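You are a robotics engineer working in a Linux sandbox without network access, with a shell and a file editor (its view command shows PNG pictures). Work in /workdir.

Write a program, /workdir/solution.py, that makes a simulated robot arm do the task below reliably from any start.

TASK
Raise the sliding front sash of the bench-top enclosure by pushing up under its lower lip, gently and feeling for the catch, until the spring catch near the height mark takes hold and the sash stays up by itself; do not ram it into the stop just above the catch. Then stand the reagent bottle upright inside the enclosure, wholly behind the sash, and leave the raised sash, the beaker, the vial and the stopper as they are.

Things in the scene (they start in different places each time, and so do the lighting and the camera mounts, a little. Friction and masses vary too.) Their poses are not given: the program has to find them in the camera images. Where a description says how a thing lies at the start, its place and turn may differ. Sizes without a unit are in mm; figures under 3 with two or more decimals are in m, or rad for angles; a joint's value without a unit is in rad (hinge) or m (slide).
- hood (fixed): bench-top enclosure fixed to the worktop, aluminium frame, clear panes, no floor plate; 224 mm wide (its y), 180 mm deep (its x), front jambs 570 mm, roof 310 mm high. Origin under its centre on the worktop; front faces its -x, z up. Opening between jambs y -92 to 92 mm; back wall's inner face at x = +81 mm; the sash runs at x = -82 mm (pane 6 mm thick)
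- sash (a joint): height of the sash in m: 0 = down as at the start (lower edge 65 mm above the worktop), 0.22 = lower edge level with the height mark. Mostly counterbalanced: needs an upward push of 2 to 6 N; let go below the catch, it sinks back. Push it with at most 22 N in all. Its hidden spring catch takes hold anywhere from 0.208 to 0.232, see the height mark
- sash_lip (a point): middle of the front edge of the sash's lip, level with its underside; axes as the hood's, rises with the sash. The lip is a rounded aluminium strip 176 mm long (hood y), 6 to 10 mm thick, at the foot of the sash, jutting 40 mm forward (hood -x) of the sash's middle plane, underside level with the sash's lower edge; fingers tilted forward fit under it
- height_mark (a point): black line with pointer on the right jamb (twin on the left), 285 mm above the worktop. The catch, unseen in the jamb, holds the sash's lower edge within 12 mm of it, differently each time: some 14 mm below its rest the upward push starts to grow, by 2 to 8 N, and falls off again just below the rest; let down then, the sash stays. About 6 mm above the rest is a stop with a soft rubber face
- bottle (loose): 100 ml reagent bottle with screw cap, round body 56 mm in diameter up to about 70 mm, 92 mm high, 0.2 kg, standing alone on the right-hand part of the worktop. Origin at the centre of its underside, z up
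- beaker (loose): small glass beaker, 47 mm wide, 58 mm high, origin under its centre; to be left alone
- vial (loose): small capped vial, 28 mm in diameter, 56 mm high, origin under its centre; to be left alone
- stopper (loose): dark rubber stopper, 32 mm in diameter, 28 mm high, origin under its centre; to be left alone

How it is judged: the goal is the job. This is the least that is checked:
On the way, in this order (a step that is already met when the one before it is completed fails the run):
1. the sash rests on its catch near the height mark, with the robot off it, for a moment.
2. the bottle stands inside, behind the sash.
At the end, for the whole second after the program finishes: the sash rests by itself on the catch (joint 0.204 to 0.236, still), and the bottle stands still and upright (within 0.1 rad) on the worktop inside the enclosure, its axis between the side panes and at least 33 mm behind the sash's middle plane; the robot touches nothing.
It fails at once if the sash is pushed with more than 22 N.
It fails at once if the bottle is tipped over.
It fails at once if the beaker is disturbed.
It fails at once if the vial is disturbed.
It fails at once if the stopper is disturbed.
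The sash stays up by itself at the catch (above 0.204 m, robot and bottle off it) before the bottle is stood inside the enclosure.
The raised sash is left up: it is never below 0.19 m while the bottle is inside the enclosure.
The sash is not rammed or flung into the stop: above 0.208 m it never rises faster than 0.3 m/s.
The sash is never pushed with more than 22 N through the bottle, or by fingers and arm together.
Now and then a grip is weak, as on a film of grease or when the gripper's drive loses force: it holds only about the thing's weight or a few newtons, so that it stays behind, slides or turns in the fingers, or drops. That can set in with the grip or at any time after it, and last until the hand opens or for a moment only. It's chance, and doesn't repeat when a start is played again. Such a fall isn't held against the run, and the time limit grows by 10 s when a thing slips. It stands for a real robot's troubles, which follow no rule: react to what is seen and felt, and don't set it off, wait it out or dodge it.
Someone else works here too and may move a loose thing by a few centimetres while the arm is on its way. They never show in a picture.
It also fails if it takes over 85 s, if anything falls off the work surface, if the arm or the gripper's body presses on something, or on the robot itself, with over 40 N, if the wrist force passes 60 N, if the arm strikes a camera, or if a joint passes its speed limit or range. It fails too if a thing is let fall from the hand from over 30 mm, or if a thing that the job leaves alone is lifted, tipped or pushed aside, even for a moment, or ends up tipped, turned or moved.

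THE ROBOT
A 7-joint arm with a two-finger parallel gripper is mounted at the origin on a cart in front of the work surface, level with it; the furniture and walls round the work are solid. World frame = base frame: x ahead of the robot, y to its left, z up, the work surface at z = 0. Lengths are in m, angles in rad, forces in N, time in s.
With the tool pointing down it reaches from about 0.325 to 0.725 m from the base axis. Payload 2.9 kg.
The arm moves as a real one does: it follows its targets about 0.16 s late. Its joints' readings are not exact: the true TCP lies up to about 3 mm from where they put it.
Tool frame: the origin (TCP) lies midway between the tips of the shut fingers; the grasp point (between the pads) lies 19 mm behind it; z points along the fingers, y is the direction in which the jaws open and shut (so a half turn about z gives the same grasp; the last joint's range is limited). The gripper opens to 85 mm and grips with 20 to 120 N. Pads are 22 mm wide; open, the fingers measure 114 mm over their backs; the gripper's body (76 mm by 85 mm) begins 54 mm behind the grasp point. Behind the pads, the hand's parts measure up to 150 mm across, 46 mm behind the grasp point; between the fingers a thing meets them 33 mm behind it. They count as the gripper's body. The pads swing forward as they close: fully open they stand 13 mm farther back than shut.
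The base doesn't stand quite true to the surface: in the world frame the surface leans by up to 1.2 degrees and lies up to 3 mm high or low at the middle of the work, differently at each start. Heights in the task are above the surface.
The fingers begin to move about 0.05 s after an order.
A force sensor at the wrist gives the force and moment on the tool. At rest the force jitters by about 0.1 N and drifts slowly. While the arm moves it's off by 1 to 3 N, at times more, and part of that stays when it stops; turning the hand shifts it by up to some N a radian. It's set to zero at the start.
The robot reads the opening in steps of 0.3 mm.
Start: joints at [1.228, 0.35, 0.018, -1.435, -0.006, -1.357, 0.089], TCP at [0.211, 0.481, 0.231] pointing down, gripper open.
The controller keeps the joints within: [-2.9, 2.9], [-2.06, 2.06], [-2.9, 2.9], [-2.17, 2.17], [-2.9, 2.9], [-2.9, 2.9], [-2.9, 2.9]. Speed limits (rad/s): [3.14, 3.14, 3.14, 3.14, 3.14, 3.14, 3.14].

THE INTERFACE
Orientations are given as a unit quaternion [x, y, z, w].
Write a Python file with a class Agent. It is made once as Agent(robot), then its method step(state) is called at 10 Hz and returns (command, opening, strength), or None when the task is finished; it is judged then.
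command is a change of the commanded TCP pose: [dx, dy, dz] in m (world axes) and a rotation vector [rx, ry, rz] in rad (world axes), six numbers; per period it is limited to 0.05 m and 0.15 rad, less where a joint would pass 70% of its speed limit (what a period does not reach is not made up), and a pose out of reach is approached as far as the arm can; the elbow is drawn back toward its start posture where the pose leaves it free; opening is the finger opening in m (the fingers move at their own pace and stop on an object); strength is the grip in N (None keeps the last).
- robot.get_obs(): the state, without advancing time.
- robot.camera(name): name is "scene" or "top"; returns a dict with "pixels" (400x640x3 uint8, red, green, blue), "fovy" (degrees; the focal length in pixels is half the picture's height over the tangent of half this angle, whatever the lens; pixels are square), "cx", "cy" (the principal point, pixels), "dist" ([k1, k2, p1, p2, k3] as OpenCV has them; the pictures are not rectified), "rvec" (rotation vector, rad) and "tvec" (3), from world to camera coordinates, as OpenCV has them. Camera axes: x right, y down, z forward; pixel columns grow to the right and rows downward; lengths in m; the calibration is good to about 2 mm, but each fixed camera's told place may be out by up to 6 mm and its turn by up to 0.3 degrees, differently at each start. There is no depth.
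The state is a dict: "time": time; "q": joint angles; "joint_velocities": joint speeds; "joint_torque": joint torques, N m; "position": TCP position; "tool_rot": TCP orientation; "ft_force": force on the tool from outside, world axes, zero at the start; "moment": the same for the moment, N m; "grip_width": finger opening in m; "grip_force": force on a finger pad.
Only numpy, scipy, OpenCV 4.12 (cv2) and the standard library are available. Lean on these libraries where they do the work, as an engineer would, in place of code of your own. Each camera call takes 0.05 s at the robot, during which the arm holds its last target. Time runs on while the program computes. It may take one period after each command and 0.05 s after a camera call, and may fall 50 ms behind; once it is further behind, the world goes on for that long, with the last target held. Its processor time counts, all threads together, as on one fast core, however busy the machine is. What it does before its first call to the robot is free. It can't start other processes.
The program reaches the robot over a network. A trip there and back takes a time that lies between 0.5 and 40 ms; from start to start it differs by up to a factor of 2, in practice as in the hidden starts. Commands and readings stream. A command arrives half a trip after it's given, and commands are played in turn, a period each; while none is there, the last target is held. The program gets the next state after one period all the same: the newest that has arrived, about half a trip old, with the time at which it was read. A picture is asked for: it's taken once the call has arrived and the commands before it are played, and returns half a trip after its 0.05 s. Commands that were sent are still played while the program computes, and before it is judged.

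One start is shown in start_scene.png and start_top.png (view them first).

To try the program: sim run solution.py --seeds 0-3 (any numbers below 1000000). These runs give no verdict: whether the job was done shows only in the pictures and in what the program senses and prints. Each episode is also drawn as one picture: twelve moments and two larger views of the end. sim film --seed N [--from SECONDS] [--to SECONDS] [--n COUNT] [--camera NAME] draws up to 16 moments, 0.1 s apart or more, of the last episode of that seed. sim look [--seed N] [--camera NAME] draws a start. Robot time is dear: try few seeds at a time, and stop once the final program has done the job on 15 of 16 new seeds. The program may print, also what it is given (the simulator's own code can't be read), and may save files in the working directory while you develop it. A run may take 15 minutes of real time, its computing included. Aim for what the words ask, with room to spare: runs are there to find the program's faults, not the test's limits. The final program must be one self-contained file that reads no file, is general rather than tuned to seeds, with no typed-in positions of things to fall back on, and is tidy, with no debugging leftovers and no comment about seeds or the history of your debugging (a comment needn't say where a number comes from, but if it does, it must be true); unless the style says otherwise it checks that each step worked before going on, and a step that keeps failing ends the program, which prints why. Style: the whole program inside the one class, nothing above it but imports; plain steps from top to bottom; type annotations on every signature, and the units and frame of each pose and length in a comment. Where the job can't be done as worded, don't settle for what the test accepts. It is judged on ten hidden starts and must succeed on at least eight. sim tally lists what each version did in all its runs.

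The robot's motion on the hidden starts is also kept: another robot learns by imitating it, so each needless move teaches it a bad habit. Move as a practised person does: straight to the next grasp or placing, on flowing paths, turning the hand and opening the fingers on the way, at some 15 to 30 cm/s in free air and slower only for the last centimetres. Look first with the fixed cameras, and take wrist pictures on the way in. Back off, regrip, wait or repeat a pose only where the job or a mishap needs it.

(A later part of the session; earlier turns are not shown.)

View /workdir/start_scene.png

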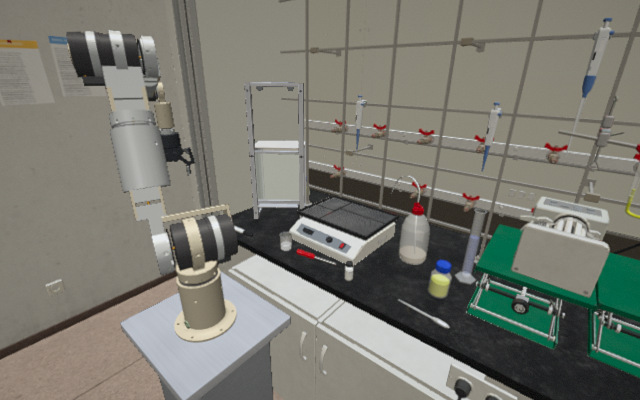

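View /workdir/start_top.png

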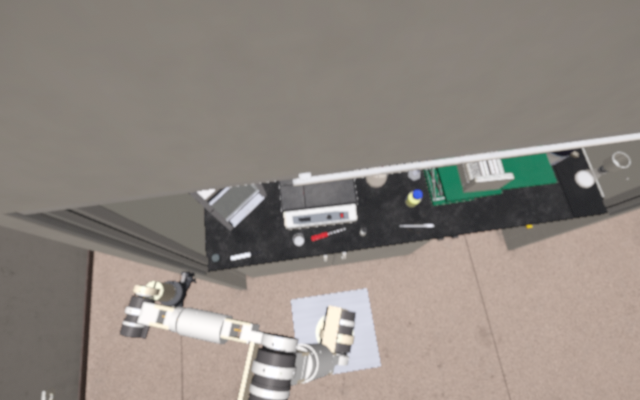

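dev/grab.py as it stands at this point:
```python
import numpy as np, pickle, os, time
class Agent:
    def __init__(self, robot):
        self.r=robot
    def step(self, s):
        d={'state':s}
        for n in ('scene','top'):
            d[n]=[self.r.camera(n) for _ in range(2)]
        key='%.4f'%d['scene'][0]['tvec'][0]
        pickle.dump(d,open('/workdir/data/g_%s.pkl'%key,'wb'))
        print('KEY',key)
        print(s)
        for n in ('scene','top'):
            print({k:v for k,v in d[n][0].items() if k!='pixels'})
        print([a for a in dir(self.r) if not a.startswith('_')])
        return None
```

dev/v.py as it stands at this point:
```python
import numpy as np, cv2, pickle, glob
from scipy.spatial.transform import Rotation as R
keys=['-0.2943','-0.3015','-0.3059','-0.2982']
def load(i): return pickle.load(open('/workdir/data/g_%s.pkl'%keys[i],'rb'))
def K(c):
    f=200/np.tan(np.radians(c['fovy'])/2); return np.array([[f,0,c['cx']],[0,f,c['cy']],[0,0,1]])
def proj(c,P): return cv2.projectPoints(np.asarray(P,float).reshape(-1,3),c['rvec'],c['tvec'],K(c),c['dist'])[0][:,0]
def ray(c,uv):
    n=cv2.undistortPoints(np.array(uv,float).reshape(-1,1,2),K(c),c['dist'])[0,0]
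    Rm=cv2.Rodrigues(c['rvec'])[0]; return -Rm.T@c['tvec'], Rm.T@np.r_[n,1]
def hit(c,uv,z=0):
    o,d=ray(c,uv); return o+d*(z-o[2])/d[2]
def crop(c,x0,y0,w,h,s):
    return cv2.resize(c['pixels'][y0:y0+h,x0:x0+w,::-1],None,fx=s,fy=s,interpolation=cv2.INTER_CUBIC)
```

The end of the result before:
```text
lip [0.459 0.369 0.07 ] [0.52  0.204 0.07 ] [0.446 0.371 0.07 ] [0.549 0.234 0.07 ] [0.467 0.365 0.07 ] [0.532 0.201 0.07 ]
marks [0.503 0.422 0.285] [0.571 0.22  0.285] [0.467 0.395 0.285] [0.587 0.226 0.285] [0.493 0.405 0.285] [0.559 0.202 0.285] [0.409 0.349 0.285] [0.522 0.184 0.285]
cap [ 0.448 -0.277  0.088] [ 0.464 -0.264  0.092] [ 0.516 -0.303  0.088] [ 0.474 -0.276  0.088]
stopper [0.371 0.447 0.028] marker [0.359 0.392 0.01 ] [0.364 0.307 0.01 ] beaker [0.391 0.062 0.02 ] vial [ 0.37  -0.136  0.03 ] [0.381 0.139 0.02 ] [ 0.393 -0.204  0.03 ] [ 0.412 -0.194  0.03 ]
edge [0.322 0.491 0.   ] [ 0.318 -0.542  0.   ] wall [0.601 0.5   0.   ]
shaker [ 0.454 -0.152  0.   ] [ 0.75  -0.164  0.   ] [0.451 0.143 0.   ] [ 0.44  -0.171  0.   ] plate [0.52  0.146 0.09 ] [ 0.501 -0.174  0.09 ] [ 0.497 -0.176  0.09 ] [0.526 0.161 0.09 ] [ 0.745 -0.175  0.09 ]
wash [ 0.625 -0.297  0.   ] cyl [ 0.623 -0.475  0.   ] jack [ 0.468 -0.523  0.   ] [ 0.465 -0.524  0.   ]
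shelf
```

```bash
cd /workdir; cat > dev/cal.py <<'E'
import numpy as np, pickle
from scipy.spatial.transform import Rotation as R
def tool(az,pitch):
    z=np.array([np.cos(az)*np.cos(pitch),np.sin(az)*np.cos(pitch),-np.sin(pitch)])
    y=np.array([np.sin(az),-np.cos(az),0])
    return R.from_matrix(np.c_[np.cross(y,z),y,z])
class Agent:
    def __init__(self, robot):
        self.r=robot; self.g=self.run(); self.log=[]; self.im=[]
    def step(self, s):
        self.s=s
        c=next(self.g,None)
        self.log.append((s,c))
        if c is None: pickle.dump((self.log,self.im),open('/workdir/data/cal.pkl','wb'))
        return c
    def go(self,p,r,T,w):
        n=int(T*10); p0=self.p; r0=self.rr; rv=(r*r0.inv()).as_rotvec(); u0=0
        for i in range(1,n+1):
            u=.5-.5*np.cos(np.pi*i/n)
            yield (np.r_[(np.array(p)-p0)*(u-u0),rv*(u-u0)],w,None); u0=u
        self.p=np.array(p); self.rr=r
        for i in range(6): yield (np.zeros(6),w,None)
        self.im.append((self.s,self.r.camera('scene'),self.r.camera('top')))
        print(p,self.s['position'].round(4),self.s['q'].round(2),(R.from_quat(self.s['tool_rot'])*r.inv()).as_rotvec().round(3),self.s['ft_force'].round(2))
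    def run(self):
        self.p=self.s['position'].copy(); self.rr=R.from_quat(self.s['tool_rot'])
        print(self.rr.as_matrix(), tool(1.157,1.57).as_matrix())
        yield from self.go([.40,.26,.25],tool(.5,.9),2,0)
        yield from self.go([.46,.0,.25],tool(.3,.6),2,.085)
        yield from self.go([.45,-.22,.25],tool(-.6,.6)*R.from_rotvec([0,0,.4]),2,.06)
E
sim run dev/cal.py --seeds 0
```

```text
seed 0: ran (9.42 s)
  peaks (forces smoothed over 0.04 s; joint_speed as a share of its limit): {'wrist_N': 2.4, 'joint_speed': 0.64}
  printed:
    [[ 0.40138244  0.91590647 -0.00273327]
     [ 0.91590346 -0.40138928 -0.00273736]
     [-0.00360428 -0.00140468 -0.99999252]] [[ 4.02088010e-01  9.15600966e-01  3.20193524e-04]
     [ 9.15600676e-01 -4.02088138e-01  7.29117506e-04]
     [ 7.96326711e-04  5.42101086e-20 -9.99999683e-01]]
    [0.4, 0.26, 0.25] [0.4011 0.2586 0.253 ] [ 1.15 -0.15 -0.33 -2.16 -0.49 -0.52  0.66] [ 0.002 -0.003 -0.002] [ 0.02 -0.03 -0.02]
    [0.46, 0.0, 0.25] [0.4902 0.014  0.277 ] [ 0.9  -0.2  -0.79 -2.12  0.25 -0.26 -0.46] [-0.008  0.041  0.014] [-0.04 -0.31  0.2 ]
    [0.45, -0.22, 0.25] [ 0.511  -0.2512  0.2959] [-0.29 -0.07 -0.06 -2.17 -0.62 -0.13  1.14] [0.067 0.002 0.114] [ 0.15 -0.57  0.38]
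seed 0 drawn, picture: /workdir/pics/film_5_0.png
1 run
```

View /workdir/pics/film_5_0.png

```bash
cd /workdir/dev; cat > fit.py <<'E'
import numpy as np,pickle
from scipy.spatial.transform import Rotation as R
from scipy.optimize import least_squares
np.set_printoptions(precision=4,suppress=True,linewidth=160)
log,im=pickle.load(open('../data/cal.pkl','rb'))
Q=np.array([s['q'] for s,c in log]);P=np.array([s['position'] for s,c in log]);Rr=R.from_quat([s['tool_rot'] for s,c in log])
import itertools
def rots(Q,ax):
    r=R.identity(len(Q)); out=[]
    for j in range(7):
        r=r*R.from_rotvec(Q[:,j,None]*ax[j]); out.append(r)
    return out
best=[]
for sg in itertools.product([1,-1],repeat=6):
    ax=np.array([[0,0,1],[0,sg[0],0],[0,0,sg[1]],[0,sg[2],0],[0,0,sg[3]],[0,sg[4],0],[0,0,sg[5]]],float)
    e=rots(Q,ax)[-1].inv()*Rr
    best.append(((e*e.mean().inv()).magnitude().max(),sg,e.mean().as_rotvec(),ax))
best.sort(key=lambda b:b[0]); print([b[:3] for b in best[:3]])
ax=best[0][3]; rs=rots(Q,ax)
A=np.concatenate([np.tile(np.eye(3),(len(Q),1,1))]+[r.as_matrix() for r in rs],2).reshape(-1,24)
x,res,rk,sv=np.linalg.lstsq(A,P.ravel(),rcond=1e-8); print(x.reshape(8,3),rk,np.abs(A@x-P.ravel()).max())
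p=P[0].copy()
for s,c in log:
    print('%.2f'%s['time'],s['position'],p,s['q'].round(2),s['ft_force'].round(1),round(s['grip_width'],4),round(s['grip_force'],1))
    if c is not None: p=p+c[0][:3]
E
python3 fit.py
```

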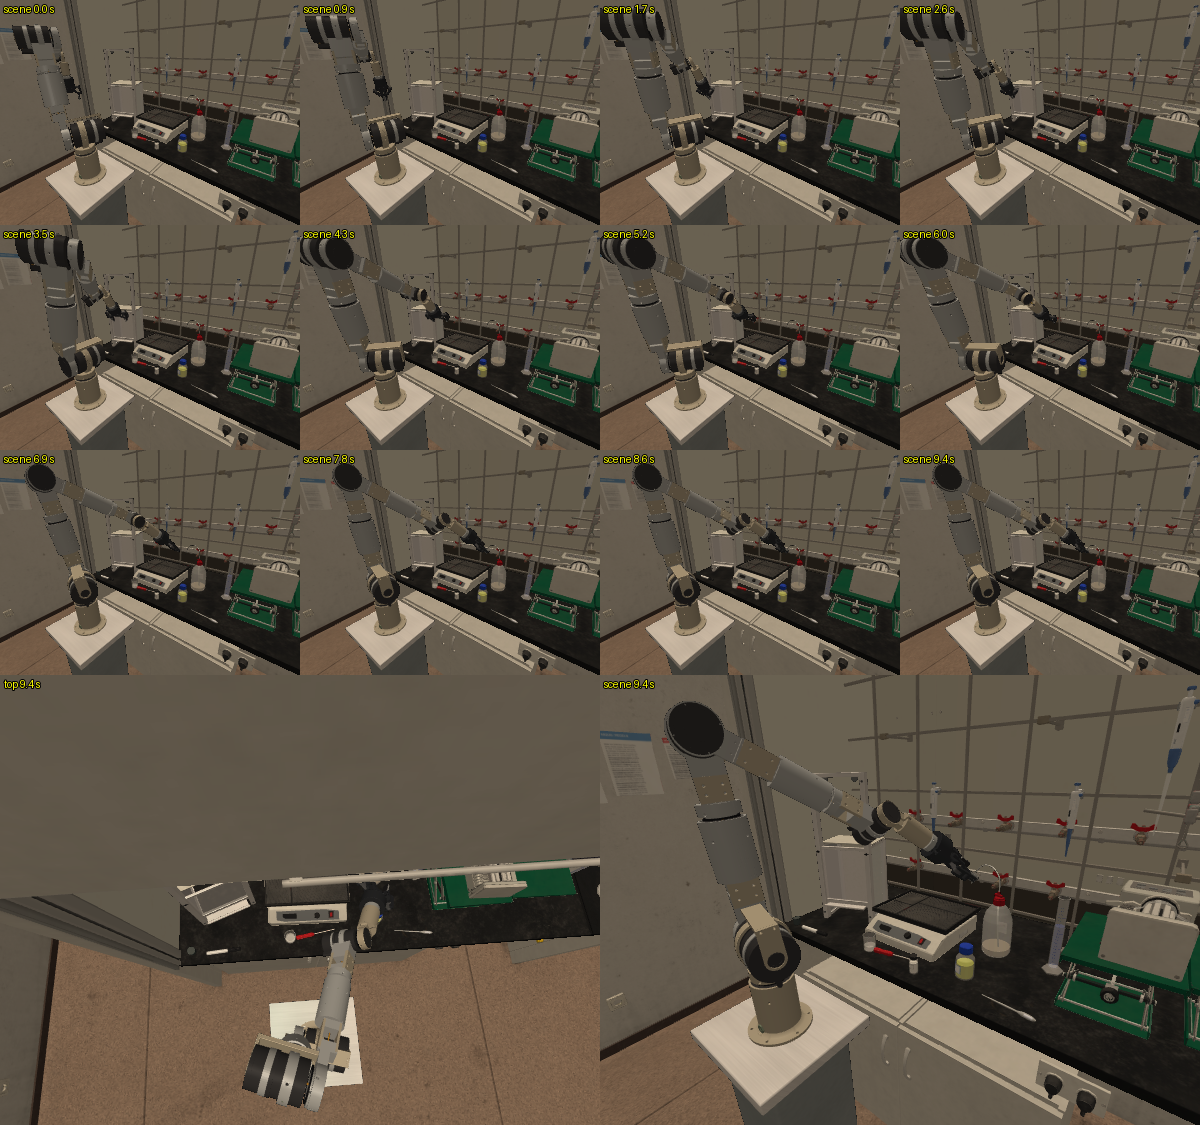

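```text
[(np.float64(6.550667121088629e-16), (1, 1, -1, 1, -1, 1), array([0.    , 0.    , 3.1416])), (np.float64(0.48282511724133886), (-1, 1, 1, -1, -1, -1), array([ 2.8421, -0.0734, -1.1712])), (np.float64(0.6724626551230818), (-1, 1, 1, 1, -1, 1), array([ 2.7384, -0.4925, -1.2184]))]
[[-0.      0.      0.1139]
 [-0.      0.0328  0.1139]
 [ 0.      0.0328  0.2119]
 [-0.     -0.0285  0.2119]
 [ 0.     -0.0285  0.1927]
 [-0.     -0.0263  0.1927]
 [ 0.     -0.0263  0.1564]
 [ 0.     -0.      0.1564]] 17 2.1649348980190553e-15
0.00 [0.2101 0.4819 0.2284] [0.2101 0.4819 0.2284] [ 1.23  0.35  0.02 -1.43 -0.01 -1.36  0.09] [0. 0. 0.] 0.0855 0.0
0.10 [0.2102 0.4819 0.2284] [0.2113 0.4805 0.2286] [ 1.23  0.35  0.02 -1.43 -0.01 -1.36  0.09] [-0.  -0.1  0. ] 0.0799 0.0
0.20 [0.211  0.4822 0.2291] [0.2148 0.4765 0.229 ] [ 1.23  0.35  0.02 -1.44 -0.01 -1.35  0.09] [-0.5  1.5 -0.2] 0.0662 0.0
0.30 [0.2131 0.4797 0.2308] [0.2205 0.4698 0.2296] [ 1.23  0.34  0.01 -1.45 -0.01 -1.34  0.09] [-0.4  0.2  0.1] 0.0517 0.0
0.40 [0.2172 0.4737 0.2317] [0.2282 0.4607 0.2305] [ 1.23  0.32  0.   -1.47 -0.01 -1.32  0.1 ] [-0.8  0.4  0.3] 0.0362 0.0
0.50 [0.2247 0.4651 0.233 ] [0.2379 0.4494 0.2316] [ 1.23  0.3  -0.02 -1.51 -0.02 -1.29  0.11] [-0.2  0.3  0.2] 0.0202 0.0
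0.60 [0.2333 0.4547 0.2342] [0.2493 0.4362 0.2329] [ 1.23  0.27 -0.03 -1.55 -0.03 -1.25  0.12] [-0.6  0.4 -0.1] 0.0048 0.0
0.70 [0.2439 0.4419 0.2356] [0.262  0.4213 0.2343] [ 1.23  0.23 -0.06 -1.59 -0.04 -1.2   0.14] [-0.8  0.3 -0. ] 0.0 0.0
0.80 [0.2562 0.4279 0.2372] [0.2757 0.4052 0.2359] [ 1.23  0.19 -0.08 -1.65 -0.05 -1.15  0.17] [-0.5  0.5 -0.4] 0.0 0.0
0.90 [0.2696 0.4126 0.2389] [0.2902 0.3883 0.2375] [ 1.23  0.15 -0.11 -1.7  -0.07 -1.09  0.19] [-0.5 -0.2 -0.3] 0.0 0.0
1.00 [0.2833 0.3965 0.2406] [0.3051 0.371  0.2392] [ 1.23  0.11 -0.14 -1.76 -0.1  -1.03  0.23] [ 0.2  0.3 -0.5] 0.0 0.0
1.10 [0.2976 0.3799 0.2424] [0.3199 0.3536 0.2409] [ 1.23  0.07 -0.16 -1.82 -0.13 -0.97  0.26] [ 0.   0.1 -0.2] 0.0 0.0
1.20 [0.3124 0.3626 0.2442] [0.3344 0.3367 0.2426] [ 1.23  0.03 -0.19 -1.87 -0.17 -0.91  0.31] [ 0.8  0.8 -0.3] 0.0 0.0
1.30 [0.3271 0.3456 0.2459] [0.3482 0.3206 0.2441] [ 1.22 -0.01 -0.21 -1.92 -0.21 -0.85  0.35] [-0.9 -0.2 -0.1] 0.0 0.0
1.40 [0.3414 0.3289 0.2475] [0.3609 0.3057 0.2456] [ 1.21 -0.04 -0.23 -1.97 -0.25 -0.79  0.4 ] [-0.   1.3 -0.3] 0.0 0.0
1.50 [0.3563 0.3109 0.2489] [0.3722 0.2925 0.2468] [ 1.19 -0.07 -0.25 -2.02 -0.29 -0.73  0.45] [ 0.6  1.  -0.2] 0.0 0.0
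1.60 [0.3709 0.2933 0.2502] [0.3819 0.2812 0.2479] [ 1.17 -0.1  -0.27 -2.06 -0.33 -0.68  0.5 ] [ 1.6 -0.7  0.5] 0.0 0.0
1.70 [0.3806 0.2815 0.2512] [0.3897 0.2721 0.2488] [ 1.15 -0.12 -0.28 -2.09 -0.37 -0.63  0.54] [-0.1 -0.1  0.1] 0.0 0.0
1.80 [0.3891 0.271  0.2522] [0.3954 0.2654 0.2495] [ 1.14 -0.13 -0.29 -2.12 -0.41 -0.59  0.58] [-0.  -0.2 -0. ] 0.0 0.0
1.90 [0.3956 0.2631 0.2529] [0.3988 0.2614 0.2499] [ 1.13 -0.14 -0.31 -2.13 -0.44 -0.56  0.61] [ 0.5 -0.4  0.1] 0.0 0.0
2.00 [0.3999 0.2582 0.2533] [0.4  0.26 0.25] [ 1.13 -0.15 -0.32 -2.15 -0.47 -0.54  0.64] [ 0.4 -0.4  0.1] 0.0 0.0
2.10 [0.4017 0.2565 0.2532] [0.4  0.26 0.25] [ 1.14 -0.15 -0.33 -2.16 -0.48 -0.53  0.65] [ 0.  -0.2  0. ] 0.0 0.0
2.20 [0.4019 0.2568 0.2531] [0.4  0.26 0.25] [ 1.14 -0.15 -0.33 -2.16 -0.49 -0.52  0.66] [-0.2  0.  -0.1] 0.0 0.0
2.30 [0.4016 0.2575 0.253 ] [0.4  0.26 0.25] [ 1.15 -0.15 -0.33 -2.16 -0.49 -0.52  0.66] [-0.2  0.3  0.1] 0.0 0.0
2.40 [0.4014 0.2581 0.253 ] [0.4  0.26 0.25] [ 1.15 -0.15 -0.33 -2.16 -0.49 -0.52  0.66] [-0.1  0.1 -0.2] 0.0 0.0
2.50 [0.4012 0.2584 0.253 ] [0.4  0.26 0.25] [ 1.15 -0.15 -0.33 -2.16 -0.49 -0.52  0.66] [-0.1 -0.  -0. ] 0.0 0.0
2.60 [0.4011 0.2586 0.253 ] [0.4  0.26 0.25] [ 1.15 -0.15 -0.33 -2.16 -0.49 -0.52  0.66] [ 0. -0. -0.] 0.0 0.0
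2.81 [0.401  0.2587 0.2529] [0.4004 0.2584 0.25  ] [ 1.15 -0.15 -0.33 -2.16 -0.49 -0.52  0.66] [0.1 0.1 0. ] 0.0059 0.0
2.91 [0.4013 0.2574 0.2527] [0.4015 0.2536 0.25  ] [ 1.16 -0.15 -0.35 -2.16 -0.5  -0.52  0.67] [ 0.2 -0.   0.1] 0.0208 0.0
3.01 [0.4022 0.2536 0.2529] [0.4033 0.2458 0.25  ] [ 1.21 -0.15 -0.4  -2.17 -0.53 -0.52  0.69] [-0.5 -0.2  0.2] 0.0356 0.0
3.11 [0.4034 0.2484 0.2544] [0.4057 0.2352 0.25  ] [ 1.33 -0.16 -0.5  -2.17 -0.59 -0.52  0.74] [0.6 0.8 0.1] 0.0508 0.0
3.21 [0.4051 0.2412 0.2569] [0.4088 0.2219 0.25  ] [ 1.5  -0.18 -0.65 -2.17 -0.67 -0.54  0.82] [-0.4 -0.3  0. ] 0.0653 0.0
3.31 [0.4082 0.2353 0.2602] [0.4124 0.2064 0.25  ] [ 1.63 -0.22 -0.75 -2.17 -0.75 -0.56  0.88] [-0.8  1.2 -1.3] 0.079 0.0
3.41 [0.4164 0.2226 0.2625] [0.4164 0.189  0.25  ] [ 1.65 -0.24 -0.8  -2.17 -0.77 -0.56  0.88] [-0.5 -0.7  0.2] 0.0849 0.0
3.51 [0.4264 0.2069 0.2655] [0.4207 0.1702 0.25  ] [ 1.59 -0.24 -0.79 -2.17 -0.76 -0.54  0.83] [ 1.1 -0.  -0.1] 0.0849 0.0
3.61 [0.4356 0.19   0.2688] [0.4253 0.1503 0.25  ] [ 1.49 -0.24 -0.76 -2.17 -0.72 -0.51  0.75] [-0.2  0.5 -1.5] 0.0849 0.0
3.71 [0.4444 0.1715 0.2729] [0.43 0.13 0.25] [ 1.36 -0.24 -0.7  -2.17 -0.64 -0.47  0.64] [ 0.2 -0.7  0.4] 0.0849 0.0
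3.81 [0.4526 0.1519 0.2759] [0.4347 0.1097 0.25  ] [ 1.2  -0.24 -0.63 -2.17 -0.52 -0.43  0.49] [ 0.5 -0.3  0. ] 0.0849 0.0
3.91 [0.4596 0.1321 0.2766] [0.4393 0.0898 0.25  ] [ 1.04 -0.23 -0.55 -2.17 -0.38 -0.39  0.31] [ 0.7 -0.3  0.1] 0.0849 0.0
4.01 [0.4656 0.1122 0.2768] [0.4436 0.071  0.25  ] [ 0.88 -0.23 -0.48 -2.17 -0.23 -0.37  0.13] [0.3 1.2 1. ] 0.0849 0.0
4.11 [0.4704 0.0931 0.2766] [0.4476 0.0536 0.25  ] [ 0.8  -0.23 -0.47 -2.17 -0.12 -0.34  0.  ] [ 0.8 -0.6  0.9] 0.0849 0.0
4.21 [0.4735 0.0775 0.2754] [0.4512 0.0381 0.25  ] [ 0.79 -0.23 -0.51 -2.17 -0.05 -0.32 -0.09] [0.9 0.1 0.7] 0.0849 0.0
4.31 [0.476  0.0599 0.2731] [0.4543 0.0248 0.25  ] [ 0.8  -0.22 -0.56 -2.17  0.01 -0.3  -0.17] [ 0.  -0.5 -0.5] 0.0849 0.0
4.41 [0.4793 0.0456 0.2732] [0.4567 0.0142 0.25  ] [ 0.83 -0.22 -0.63 -2.16  0.06 -0.29 -0.24] [-0.4  0.3  0.3] 0.0849 0.0
4.51 [0.4819 0.0338 0.2732] [0.4585 0.0064 0.25  ] [ 0.86 -0.22 -0.68 -2.16  0.1  -0.27 -0.3 ] [ 0.3 -0.4  0. ] 0.0849 0.0
4.61 [0.484  0.0245 0.2732] [0.4596 0.0016 0.25  ] [ 0.89 -0.22 -0.73 -2.15  0.13 -0.27 -0.35] [ 0.1 -0.1  0.3] 0.0849 0.0
4.71 [0.4854 0.0182 0.2731] [ 0.46 -0.    0.25] [ 0.91 -0.22 -0.77 -2.14  0.16 -0.26 -0.38] [-0.  -0.6  0.5] 0.0849 0.0
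4.81 [0.487  0.0151 0.2741] [ 0.46 -0.    0.25] [ 0.92 -0.21 -0.79 -2.14  0.18 -0.26 -0.4 ] [-0.1 -0.6  0.1] 0.0849 0.0
4.91 [0.4883 0.0141 0.2752] [ 0.46 -0.    0.25] [ 0.92 -0.21 -0.79 -2.13  0.2  -0.26 -0.42] [ 0.3 -0.5  0.2] 0.0849 0.0
5.01 [0.4892 0.015  0.2761] [ 0.46 -0.    0.25] [ 0.92 -0.21 -0.79 -2.13  0.21 -0.26 -0.43] [ 0.1 -0.1  0.1] 0.0849 0.0
5.11 [0.4898 0.0148 0.2766] [ 0.46 -0.    0.25] [ 0.92 -0.21 -0.79 -2.13  0.23 -0.26 -0.44] [-0.2 -0.1  0.2] 0.0849 0.0
5.21 [0.4903 0.014  0.2771] [ 0.46 -0.    0.25] [ 0.91 -0.2  -0.79 -2.13  0.24 -0.26 -0.45] [-0.1 -0.4  0.4] 0.0849 0.0
5.31 [0.4902 0.014  0.277 ] [ 0.46 -0.    0.25] [ 0.9  -0.2  -0.79 -2.12  0.25 -0.26 -0.46] [-0.  -0.3  0.2] 0.0849 0.0
5.51 [0.4901 0.0136 0.277 ] [ 0.4599 -0.0014  0.25  ] [ 0.89 -0.2  -0.78 -2.12  0.26 -0.26 -0.48] [-0.1 -0.3  0.4] 0.0793 0.0
5.61 [0.4903 0.0127 0.2776] [ 0.4598 -0.0054  0.25  ] [ 0.88 -0.2  -0.77 -2.12  0.27 -0.26 -0.48] [-0.   0.1  0.3] 0.0659 0.0
5.71 [0.4912 0.0113 0.2796] [ 0.4595 -0.012   0.25  ] [ 0.85 -0.2  -0.74 -2.12  0.28 -0.26 -0.48] [ 0.5 -0.6  0.7] 0.06 0.0
5.81 [0.4914 0.0067 0.2802] [ 0.459 -0.021  0.25 ] [ 0.79 -0.2  -0.7  -2.13  0.28 -0.26 -0.46] [0.3 0.  0.5] 0.06 0.0
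5.91 [ 0.4911 -0.0007  0.2797] [ 0.4585 -0.0322  0.25  ] [ 0.7  -0.2  -0.63 -2.14  0.3  -0.25 -0.45] [ 0.4 -0.4  0.5] 0.06 0.0
6.01 [ 0.491  -0.0104  0.2799] [ 0.4579 -0.0453  0.25  ] [ 0.56 -0.2  -0.53 -2.15  0.36 -0.25 -0.48] [-0.   0.8  0.3] 0.06 0.0
6.11 [ 0.4933 -0.0242  0.2824] [ 0.4573 -0.0601  0.25  ] [ 0.39 -0.2  -0.41 -2.16  0.45 -0.25 -0.53] [0.  0.3 0.8] 0.06 0.0
6.21 [ 0.496  -0.0404  0.2828] [ 0.4565 -0.076   0.25  ] [ 0.26 -0.19 -0.33 -2.16  0.5  -0.25 -0.54] [-0.4 -0.6  0.8] 0.06 0.0
6.31 [ 0.4993 -0.0591  0.2831] [ 0.4558 -0.0928  0.25  ] [ 0.16 -0.19 -0.27 -2.16  0.51 -0.24 -0.5 ] [-0.8 -0.9  0.3] 0.06 0.0
6.41 [ 0.5031 -0.079   0.2838] [ 0.455 -0.11   0.25 ] [ 0.08 -0.18 -0.22 -2.16  0.5  -0.22 -0.43] [-0.1 -0.2  0.2] 0.06 0.0
6.51 [ 0.5065 -0.1008  0.2848] [ 0.4542 -0.1272  0.25  ] [-0.01 -0.17 -0.17 -2.16  0.47 -0.2  -0.34] [-1.4 -0.7 -0.1] 0.06 0.0
6.61 [ 0.5094 -0.1231  0.2859] [ 0.4535 -0.144   0.25  ] [-0.1  -0.16 -0.11 -2.16  0.42 -0.19 -0.23] [-0.3 -0.5  0.2] 0.06 0.0
6.71 [ 0.5118 -0.1457  0.2874] [ 0.4527 -0.1599  0.25  ] [-0.2  -0.15 -0.03 -2.16  0.36 -0.17 -0.11] [ 1.2 -0.3  1.1] 0.06 0.0
6.81 [ 0.5135 -0.1676  0.2893] [ 0.4521 -0.1747  0.25  ] [-0.31 -0.14  0.04 -2.16  0.29 -0.17  0.02] [ 0.4 -1.1  0.1] 0.06 0.0
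6.91 [ 0.5145 -0.1883  0.2915] [ 0.4515 -0.1878  0.25  ] [-0.41 -0.14  0.12 -2.16  0.21 -0.16  0.17] [-0.5 -0.1  1. ] 0.06 0.0
7.01 [ 0.5148 -0.2071  0.2939] [ 0.451 -0.199  0.25 ] [-0.49 -0.13  0.18 -2.16  0.1  -0.16  0.33] [ 0.  -0.8  0.7] 0.06 0.0
7.11 [ 0.5142 -0.224   0.2957] [ 0.4505 -0.208   0.25  ] [-0.51 -0.12  0.18 -2.16 -0.05 -0.15  0.51] [-0.4 -0.6  1.3] 0.06 0.0
7.21 [ 0.5117 -0.2361  0.2959] [ 0.4502 -0.2146  0.25  ] [-0.44 -0.1   0.1  -2.16 -0.23 -0.15  0.71] [ 0.  -0.3  0.6] 0.06 0.0
7.31 [ 0.5107 -0.245   0.2969] [ 0.4501 -0.2186  0.25  ] [-0.38 -0.09  0.03 -2.16 -0.39 -0.14  0.89] [ 0.1 -0.6  0.1] 0.06 0.0
7.41 [ 0.5112 -0.2496  0.2977] [ 0.45 -0.22  0.25] [-0.33 -0.08 -0.02 -2.16 -0.51 -0.14  1.03] [-0.  -0.4  0.5] 0.06 0.0
7.51 [ 0.5114 -0.2521  0.298 ] [ 0.45 -0.22  0.25] [-0.31 -0.07 -0.04 -2.16 -0.57 -0.13  1.1 ] [ 0.2 -0.4  0.2] 0.06 0.0
7.61 [ 0.5116 -0.2532  0.2983] [ 0.45 -0.22  0.25] [-0.3  -0.07 -0.05 -2.16 -0.6  -0.13  1.13] [ 0.3 -0.4  0.1] 0.06 0.0
7.71 [ 0.5114 -0.253   0.2977] [ 0.45 -0.22  0.25] [-0.3  -0.07 -0.06 -2.16 -0.61 -0.13  1.14] [ 0.1 -0.2  0.2] 0.06 0.0
7.81 [ 0.511  -0.2524  0.2968] [ 0.45 -0.22  0.25] [-0.3  -0.07 -0.06 -2.17 -0.62 -0.13  1.14] [ 0.4 -0.3  0.1] 0.06 0.0
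7.91 [ 0.511  -0.2517  0.2963] [ 0.45 -0.22  0.25] [-0.3  -0.07 -0.06 -2.17 -0.62 -0.13  1.14] [ 0.3 -0.2  0.5] 0.06 0.0
8.01 [ 0.511  -0.2512  0.2959] [ 0.45 -0.22  0.25] [-0.29 -0.07 -0.06 -2.17 -0.62 -0.13  1.14] [ 0.1 -0.6  0.4] 0.06 0.0
```

```bash
cd /workdir; cat > dev/grab.py <<'E'
import pickle, glob
class Agent:
    def __init__(self, robot):
        self.r=robot
    def step(self, s):
        d={'state':s}
        for n in ('scene','top'):
            d[n]=[self.r.camera(n)]
        key='%.5f'%d['scene'][0]['tvec'][0]
        pickle.dump(d,open('/workdir/data/g_%s.pkl'%key,'wb'))
        print('KEY',key)
E
sim run dev/grab.py --seeds 4-15 | grep KEY | awk '{print $2}' > data/keys; cat data/keys | xargs
cd dev; sed -i "s/^def load/keys+=open('\/workdir\/data\/keys').read().split()\ndef load/" v.py
python3 -c "
from v import *
D=[load(i) for i in range(16)]
cv2.imwrite('../pics/a.png',np.vstack([np.hstack([crop(d['scene'][0],215,70,110,185,2) for d in D[k:k+8]]) for k in (0,8)]))
cv2.imwrite('../pics/b.png',np.vstack([np.hstack([crop(d['top'][0],180,150,300,130,2) for d in D[k:k+3]]) for k in (4,7,10,13)]))
log,im=pickle.load(open('../data/cal.pkl','rb'))
cv2.imwrite('../pics/c.png',np.hstack([crop(im[1][1],230,90,180,150,5),crop(im[2][1],290,100,180,150,5)]))
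"
```

View /workdir/pics/a.png

View /workdir/pics/b.png

View /workdir/pics/c.png

```text
-0.30362 -0.29039 -0.28864 -0.30388 -0.31055 -0.29177 -0.30666 -0.28606 -0.29944 -0.30851 -0.29879 -0.30523
```

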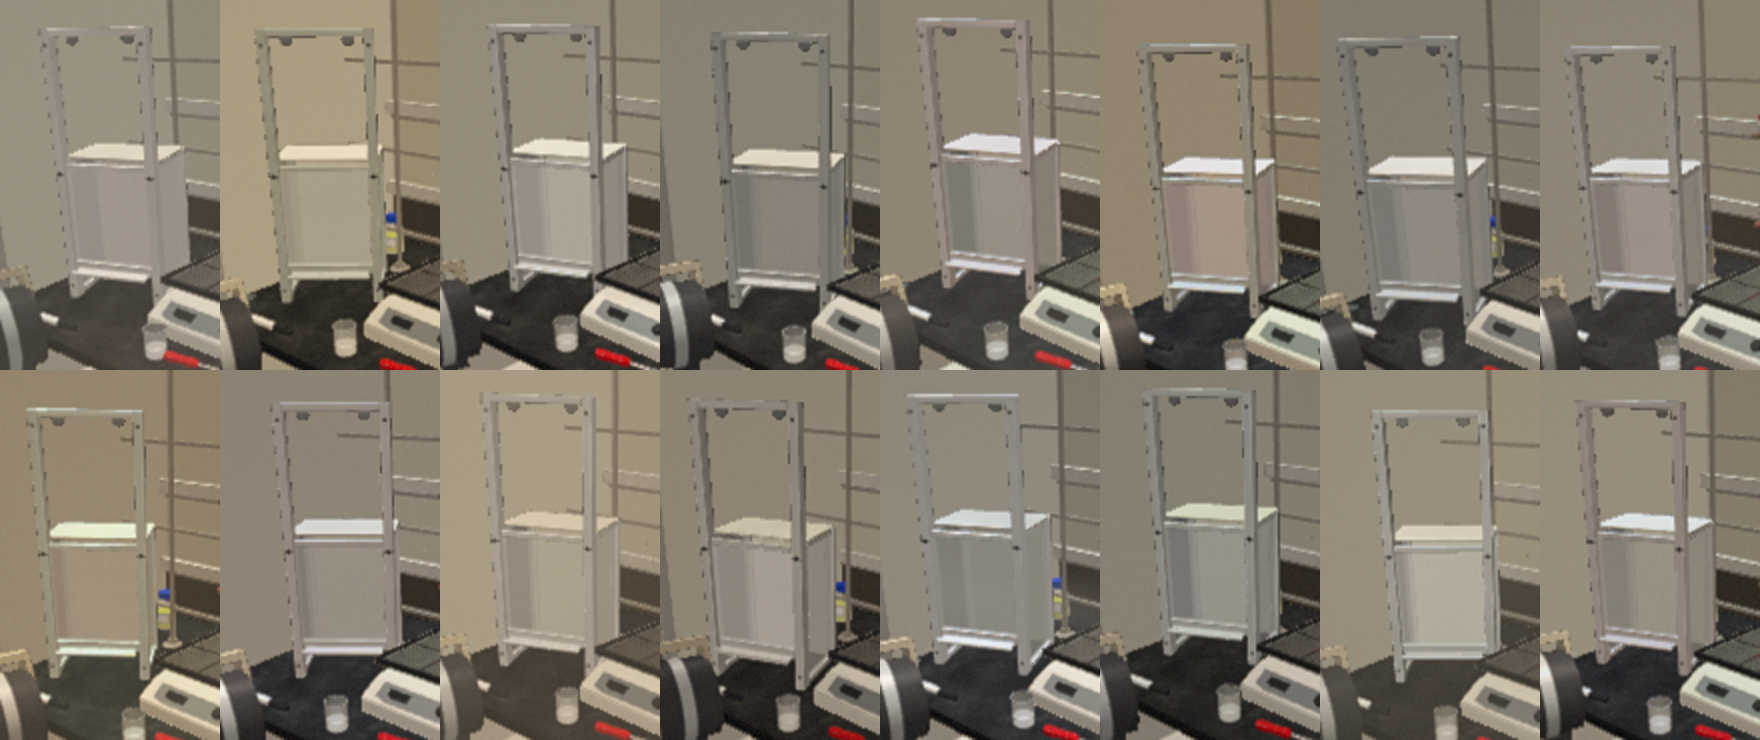

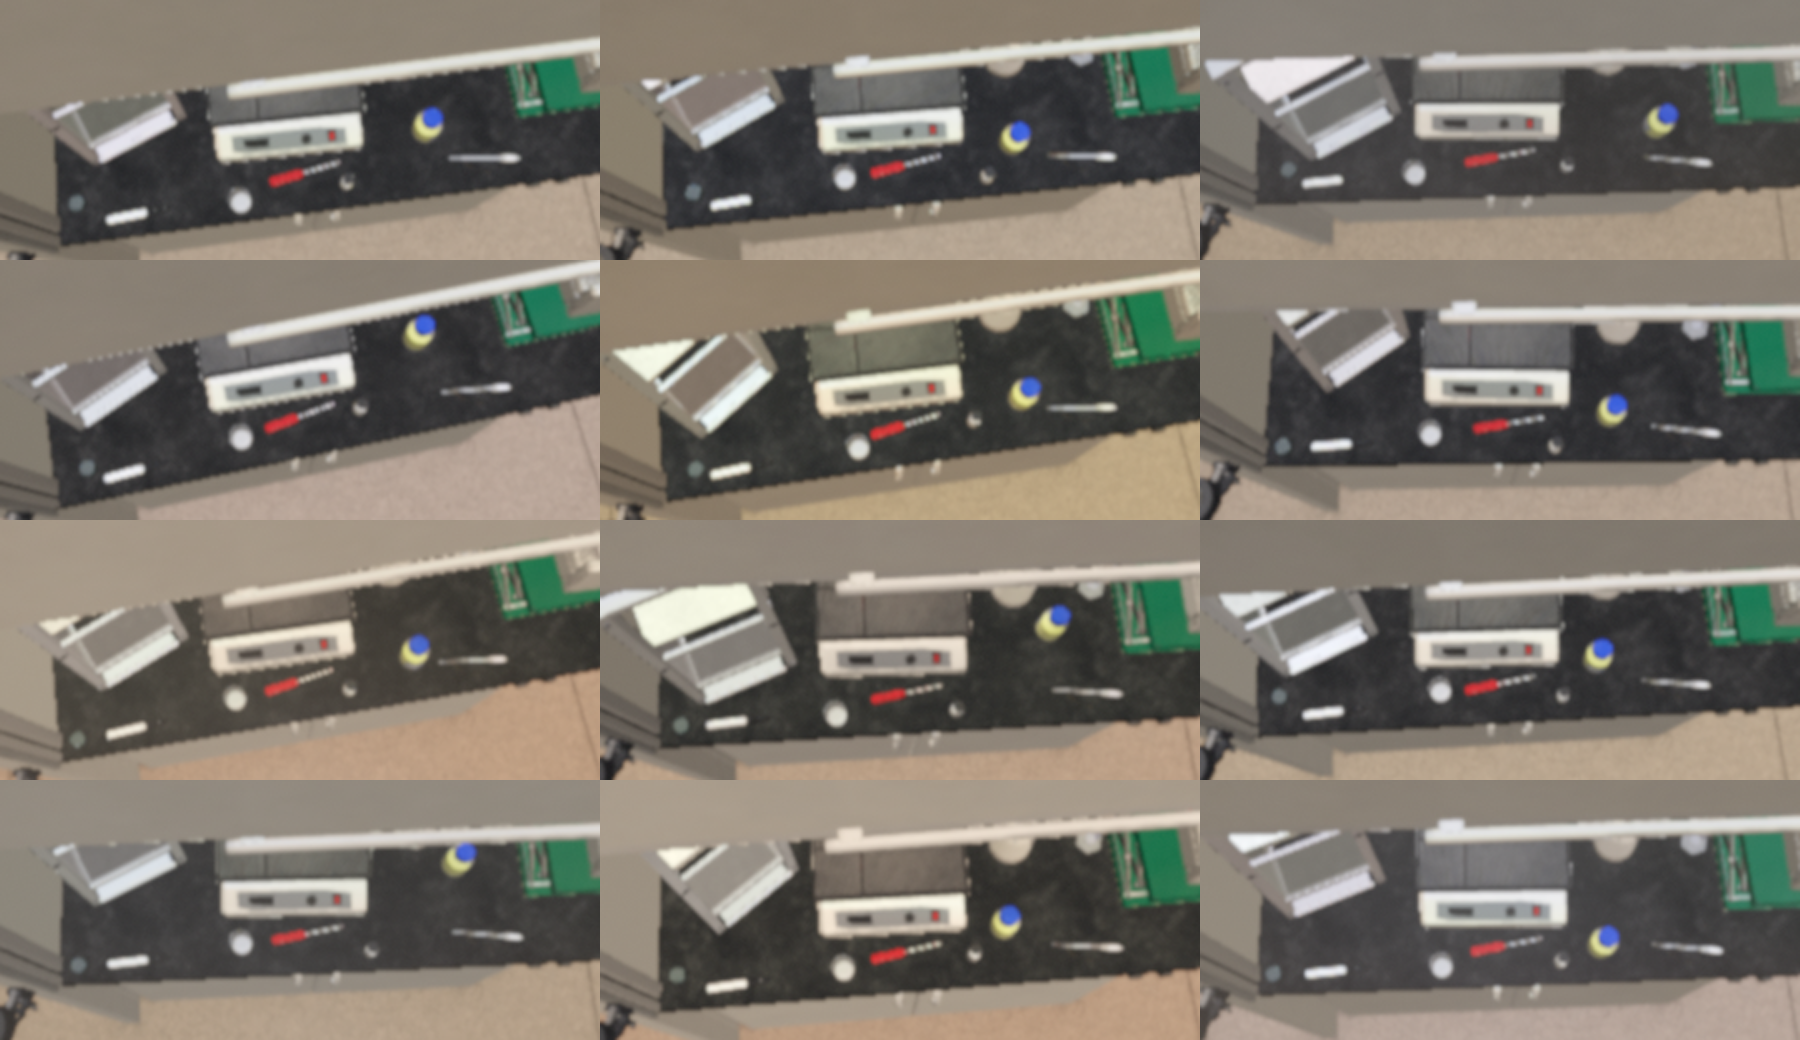

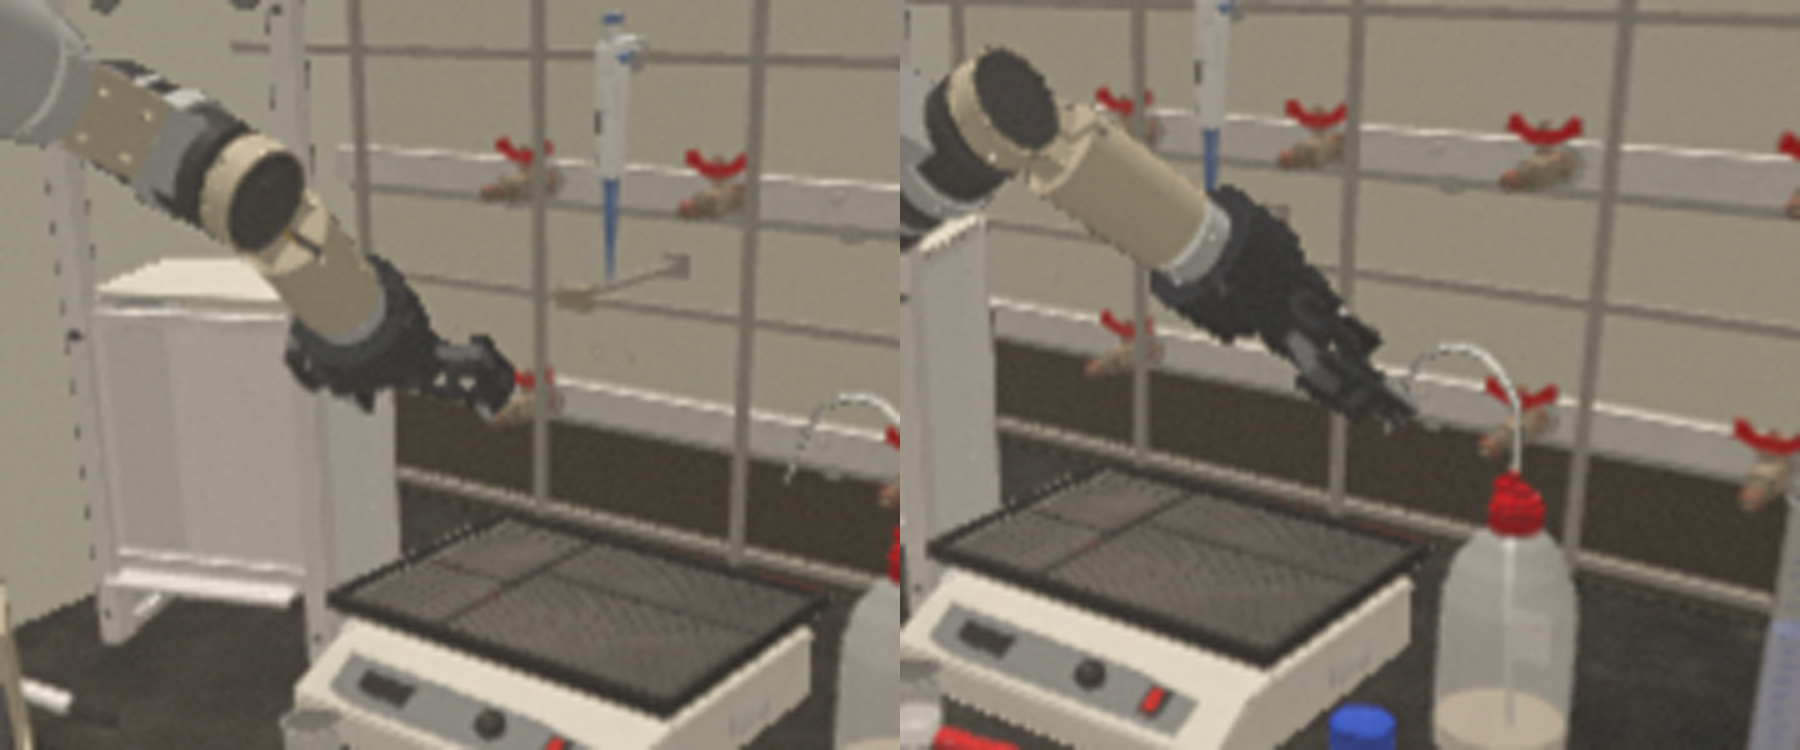

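```bash
cd /workdir/dev; cat > kin.py <<'E'
import numpy as np,pickle
from scipy.spatial.transform import Rotation as R
np.set_printoptions(precision=3,suppress=True,linewidth=170)
AX=np.array([[0,0,1],[0,1,0],[0,0,1],[0,-1,0],[0,0,1],[0,-1,0],[0,0,1.]])
OFF=np.array([[0,0,.2278],[0,.0656,0],[0,0,.4238],[0,-.057,0],[0,0,.3854],[0,-.0526,0],[0,0,.3128]])
Q0=np.array([1.228,.35,.018,-1.435,-.006,-1.357,.089]); LIM=np.array([2.9,2.06,2.9,2.17,2.9,2.9,2.9])
import cv2
def fk(q,full=False):
    M=np.eye(3);p=np.zeros(3);ps=[];zs=[]
    for j in range(7):
        ps.append(p);zs.append(M@AX[j]); M=M@cv2.Rodrigues(AX[j]*q[j])[0]; p=p+M@OFF[j]
    J=np.array([np.r_[np.cross(z,p-o),z] for z,o in zip(zs,ps)]).T
    M=M@np.diag([-1,-1,1.])
    return (p,M,J,ps) if full else (p,M,J)
def ik(q,p,M,k=.05,n=4,lam=1e-3,mask=np.ones(7)):
    for i in range(n):
        a,A,J=fk(q); e=np.r_[p-a,cv2.Rodrigues(M@A.T)[0].ravel()]
        for t in range(2):
            Ji=J.T@np.linalg.inv(J@J.T+lam**2*np.eye(6))
            g=k*(Q0-q)*mask*(i==0)*(np.abs(J).sum(0)>0)
            dq=Ji@e+g-Ji@J@g
            bad=np.abs(q+dq)>LIM
            if not bad.any(): break
            J=J.copy();J[:,bad]=0
        q=np.clip(q+dq,-LIM,LIM)
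    return q
def tool(az,pitch):
    z=np.array([np.cos(az)*np.cos(pitch),np.sin(az)*np.cos(pitch),-np.sin(pitch)])
    y=np.array([np.sin(az),-np.cos(az),0])
    return np.c_[np.cross(y,z),y,z]
if __name__=='__main__':
    log,im=pickle.load(open('../data/cal.pkl','rb'))
    print(fk(Q0)[0],fk(log[30][0]['q'])[0],log[30][0]['position'])
    for k in (0,.01,.03,.1,.3,.6):
        q=Q0.copy();p,M,_=fk(q); print(k)
        for i,(s,c) in enumerate(log[:27]):
            p=p+c[0][:3];M=R.from_rotvec(c[0][3:]).as_matrix()@M;q=ik(q,p,M,k)
            if i in(8,14,19,25): print(q,log[i+2 if i<25 else 26][0]['q'])
E
python3 kin.py
```

```text
[0.211 0.481 0.231] [0.403 0.249 0.254] [0.403 0.248 0.254]
0
[ 1.233  0.089 -0.155 -1.791 -0.112 -0.997  0.241] [ 1.232  0.111 -0.136 -1.758 -0.1   -1.034  0.226]
[ 1.176 -0.108 -0.28  -2.079 -0.36  -0.644  0.519] [ 1.167 -0.097 -0.268 -2.056 -0.334 -0.679  0.496]
[ 1.112 -0.15  -0.301 -2.164 -0.481 -0.516  0.648] [ 1.139 -0.148 -0.328 -2.155 -0.482 -0.528  0.651]
[ 1.112 -0.15  -0.301 -2.164 -0.481 -0.516  0.648] [ 1.148 -0.148 -0.333 -2.16  -0.493 -0.519  0.66 ]
0.01
[ 1.233  0.089 -0.154 -1.791 -0.112 -0.997  0.241] [ 1.232  0.111 -0.136 -1.758 -0.1   -1.034  0.226]
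[ 1.172 -0.108 -0.276 -2.08  -0.359 -0.644  0.518] [ 1.167 -0.097 -0.268 -2.056 -0.334 -0.679  0.496]
[ 1.1   -0.151 -0.291 -2.165 -0.477 -0.515  0.644] [ 1.139 -0.148 -0.328 -2.155 -0.482 -0.528  0.651]
[ 1.091 -0.152 -0.283 -2.166 -0.474 -0.515  0.641] [ 1.148 -0.148 -0.333 -2.16  -0.493 -0.519  0.66 ]
0.03
[ 1.232  0.089 -0.154 -1.791 -0.112 -0.997  0.241] [ 1.232  0.111 -0.136 -1.758 -0.1   -1.034  0.226]
[ 1.165 -0.109 -0.27  -2.081 -0.358 -0.644  0.517] [ 1.167 -0.097 -0.268 -2.056 -0.334 -0.679  0.496]
[ 1.08  -0.152 -0.274 -2.167 -0.471 -0.514  0.637] [ 1.139 -0.148 -0.328 -2.155 -0.482 -0.528  0.651]
[ 1.055 -0.154 -0.252 -2.169 -0.463 -0.513  0.629] [ 1.148 -0.148 -0.333 -2.16  -0.493 -0.519  0.66 ]
0.1
[ 1.231  0.089 -0.152 -1.792 -0.112 -0.997  0.241] [ 1.232  0.111 -0.136 -1.758 -0.1   -1.034  0.226]
[ 1.143 -0.111 -0.251 -2.083 -0.354 -0.643  0.513] [ 1.167 -0.097 -0.268 -2.056 -0.334 -0.679  0.496]
[ 1.077 -0.153 -0.271 -2.167 -0.47  -0.514  0.636] [ 1.139 -0.148 -0.328 -2.155 -0.482 -0.528  0.651]
[ 1.049 -0.155 -0.246 -2.169 -0.461 -0.513  0.627] [ 1.148 -0.148 -0.333 -2.16  -0.493 -0.519  0.66 ]
0.3
[ 1.227  0.088 -0.148 -1.792 -0.113 -0.997  0.241] [ 1.232  0.111 -0.136 -1.758 -0.1   -1.034  0.226]
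[ 1.106 -0.115 -0.217 -2.087 -0.346 -0.642  0.505] [ 1.167 -0.097 -0.268 -2.056 -0.334 -0.679  0.496]
[ 1.052 -0.155 -0.249 -2.169 -0.461 -0.513  0.628] [ 1.139 -0.148 -0.328 -2.155 -0.482 -0.528  0.651]
[ 1.05  -0.155 -0.248 -2.169 -0.461 -0.513  0.627] [ 1.148 -0.148 -0.333 -2.16  -0.493 -0.519  0.66 ]
0.6
[ 1.224  0.088 -0.145 -1.793 -0.113 -0.997  0.242] [ 1.232  0.111 -0.136 -1.758 -0.1   -1.034  0.226]
[ 1.08  -0.117 -0.194 -2.089 -0.341 -0.641  0.499] [ 1.167 -0.097 -0.268 -2.056 -0.334 -0.679  0.496]
[ 1.11  -0.15  -0.3   -2.164 -0.48  -0.516  0.647] [ 1.139 -0.148 -0.328 -2.155 -0.482 -0.528  0.651]
[ 1.107 -0.151 -0.297 -2.164 -0.479 -0.516  0.646] [ 1.148 -0.148 -0.333 -2.16  -0.493 -0.519  0.66 ]
```

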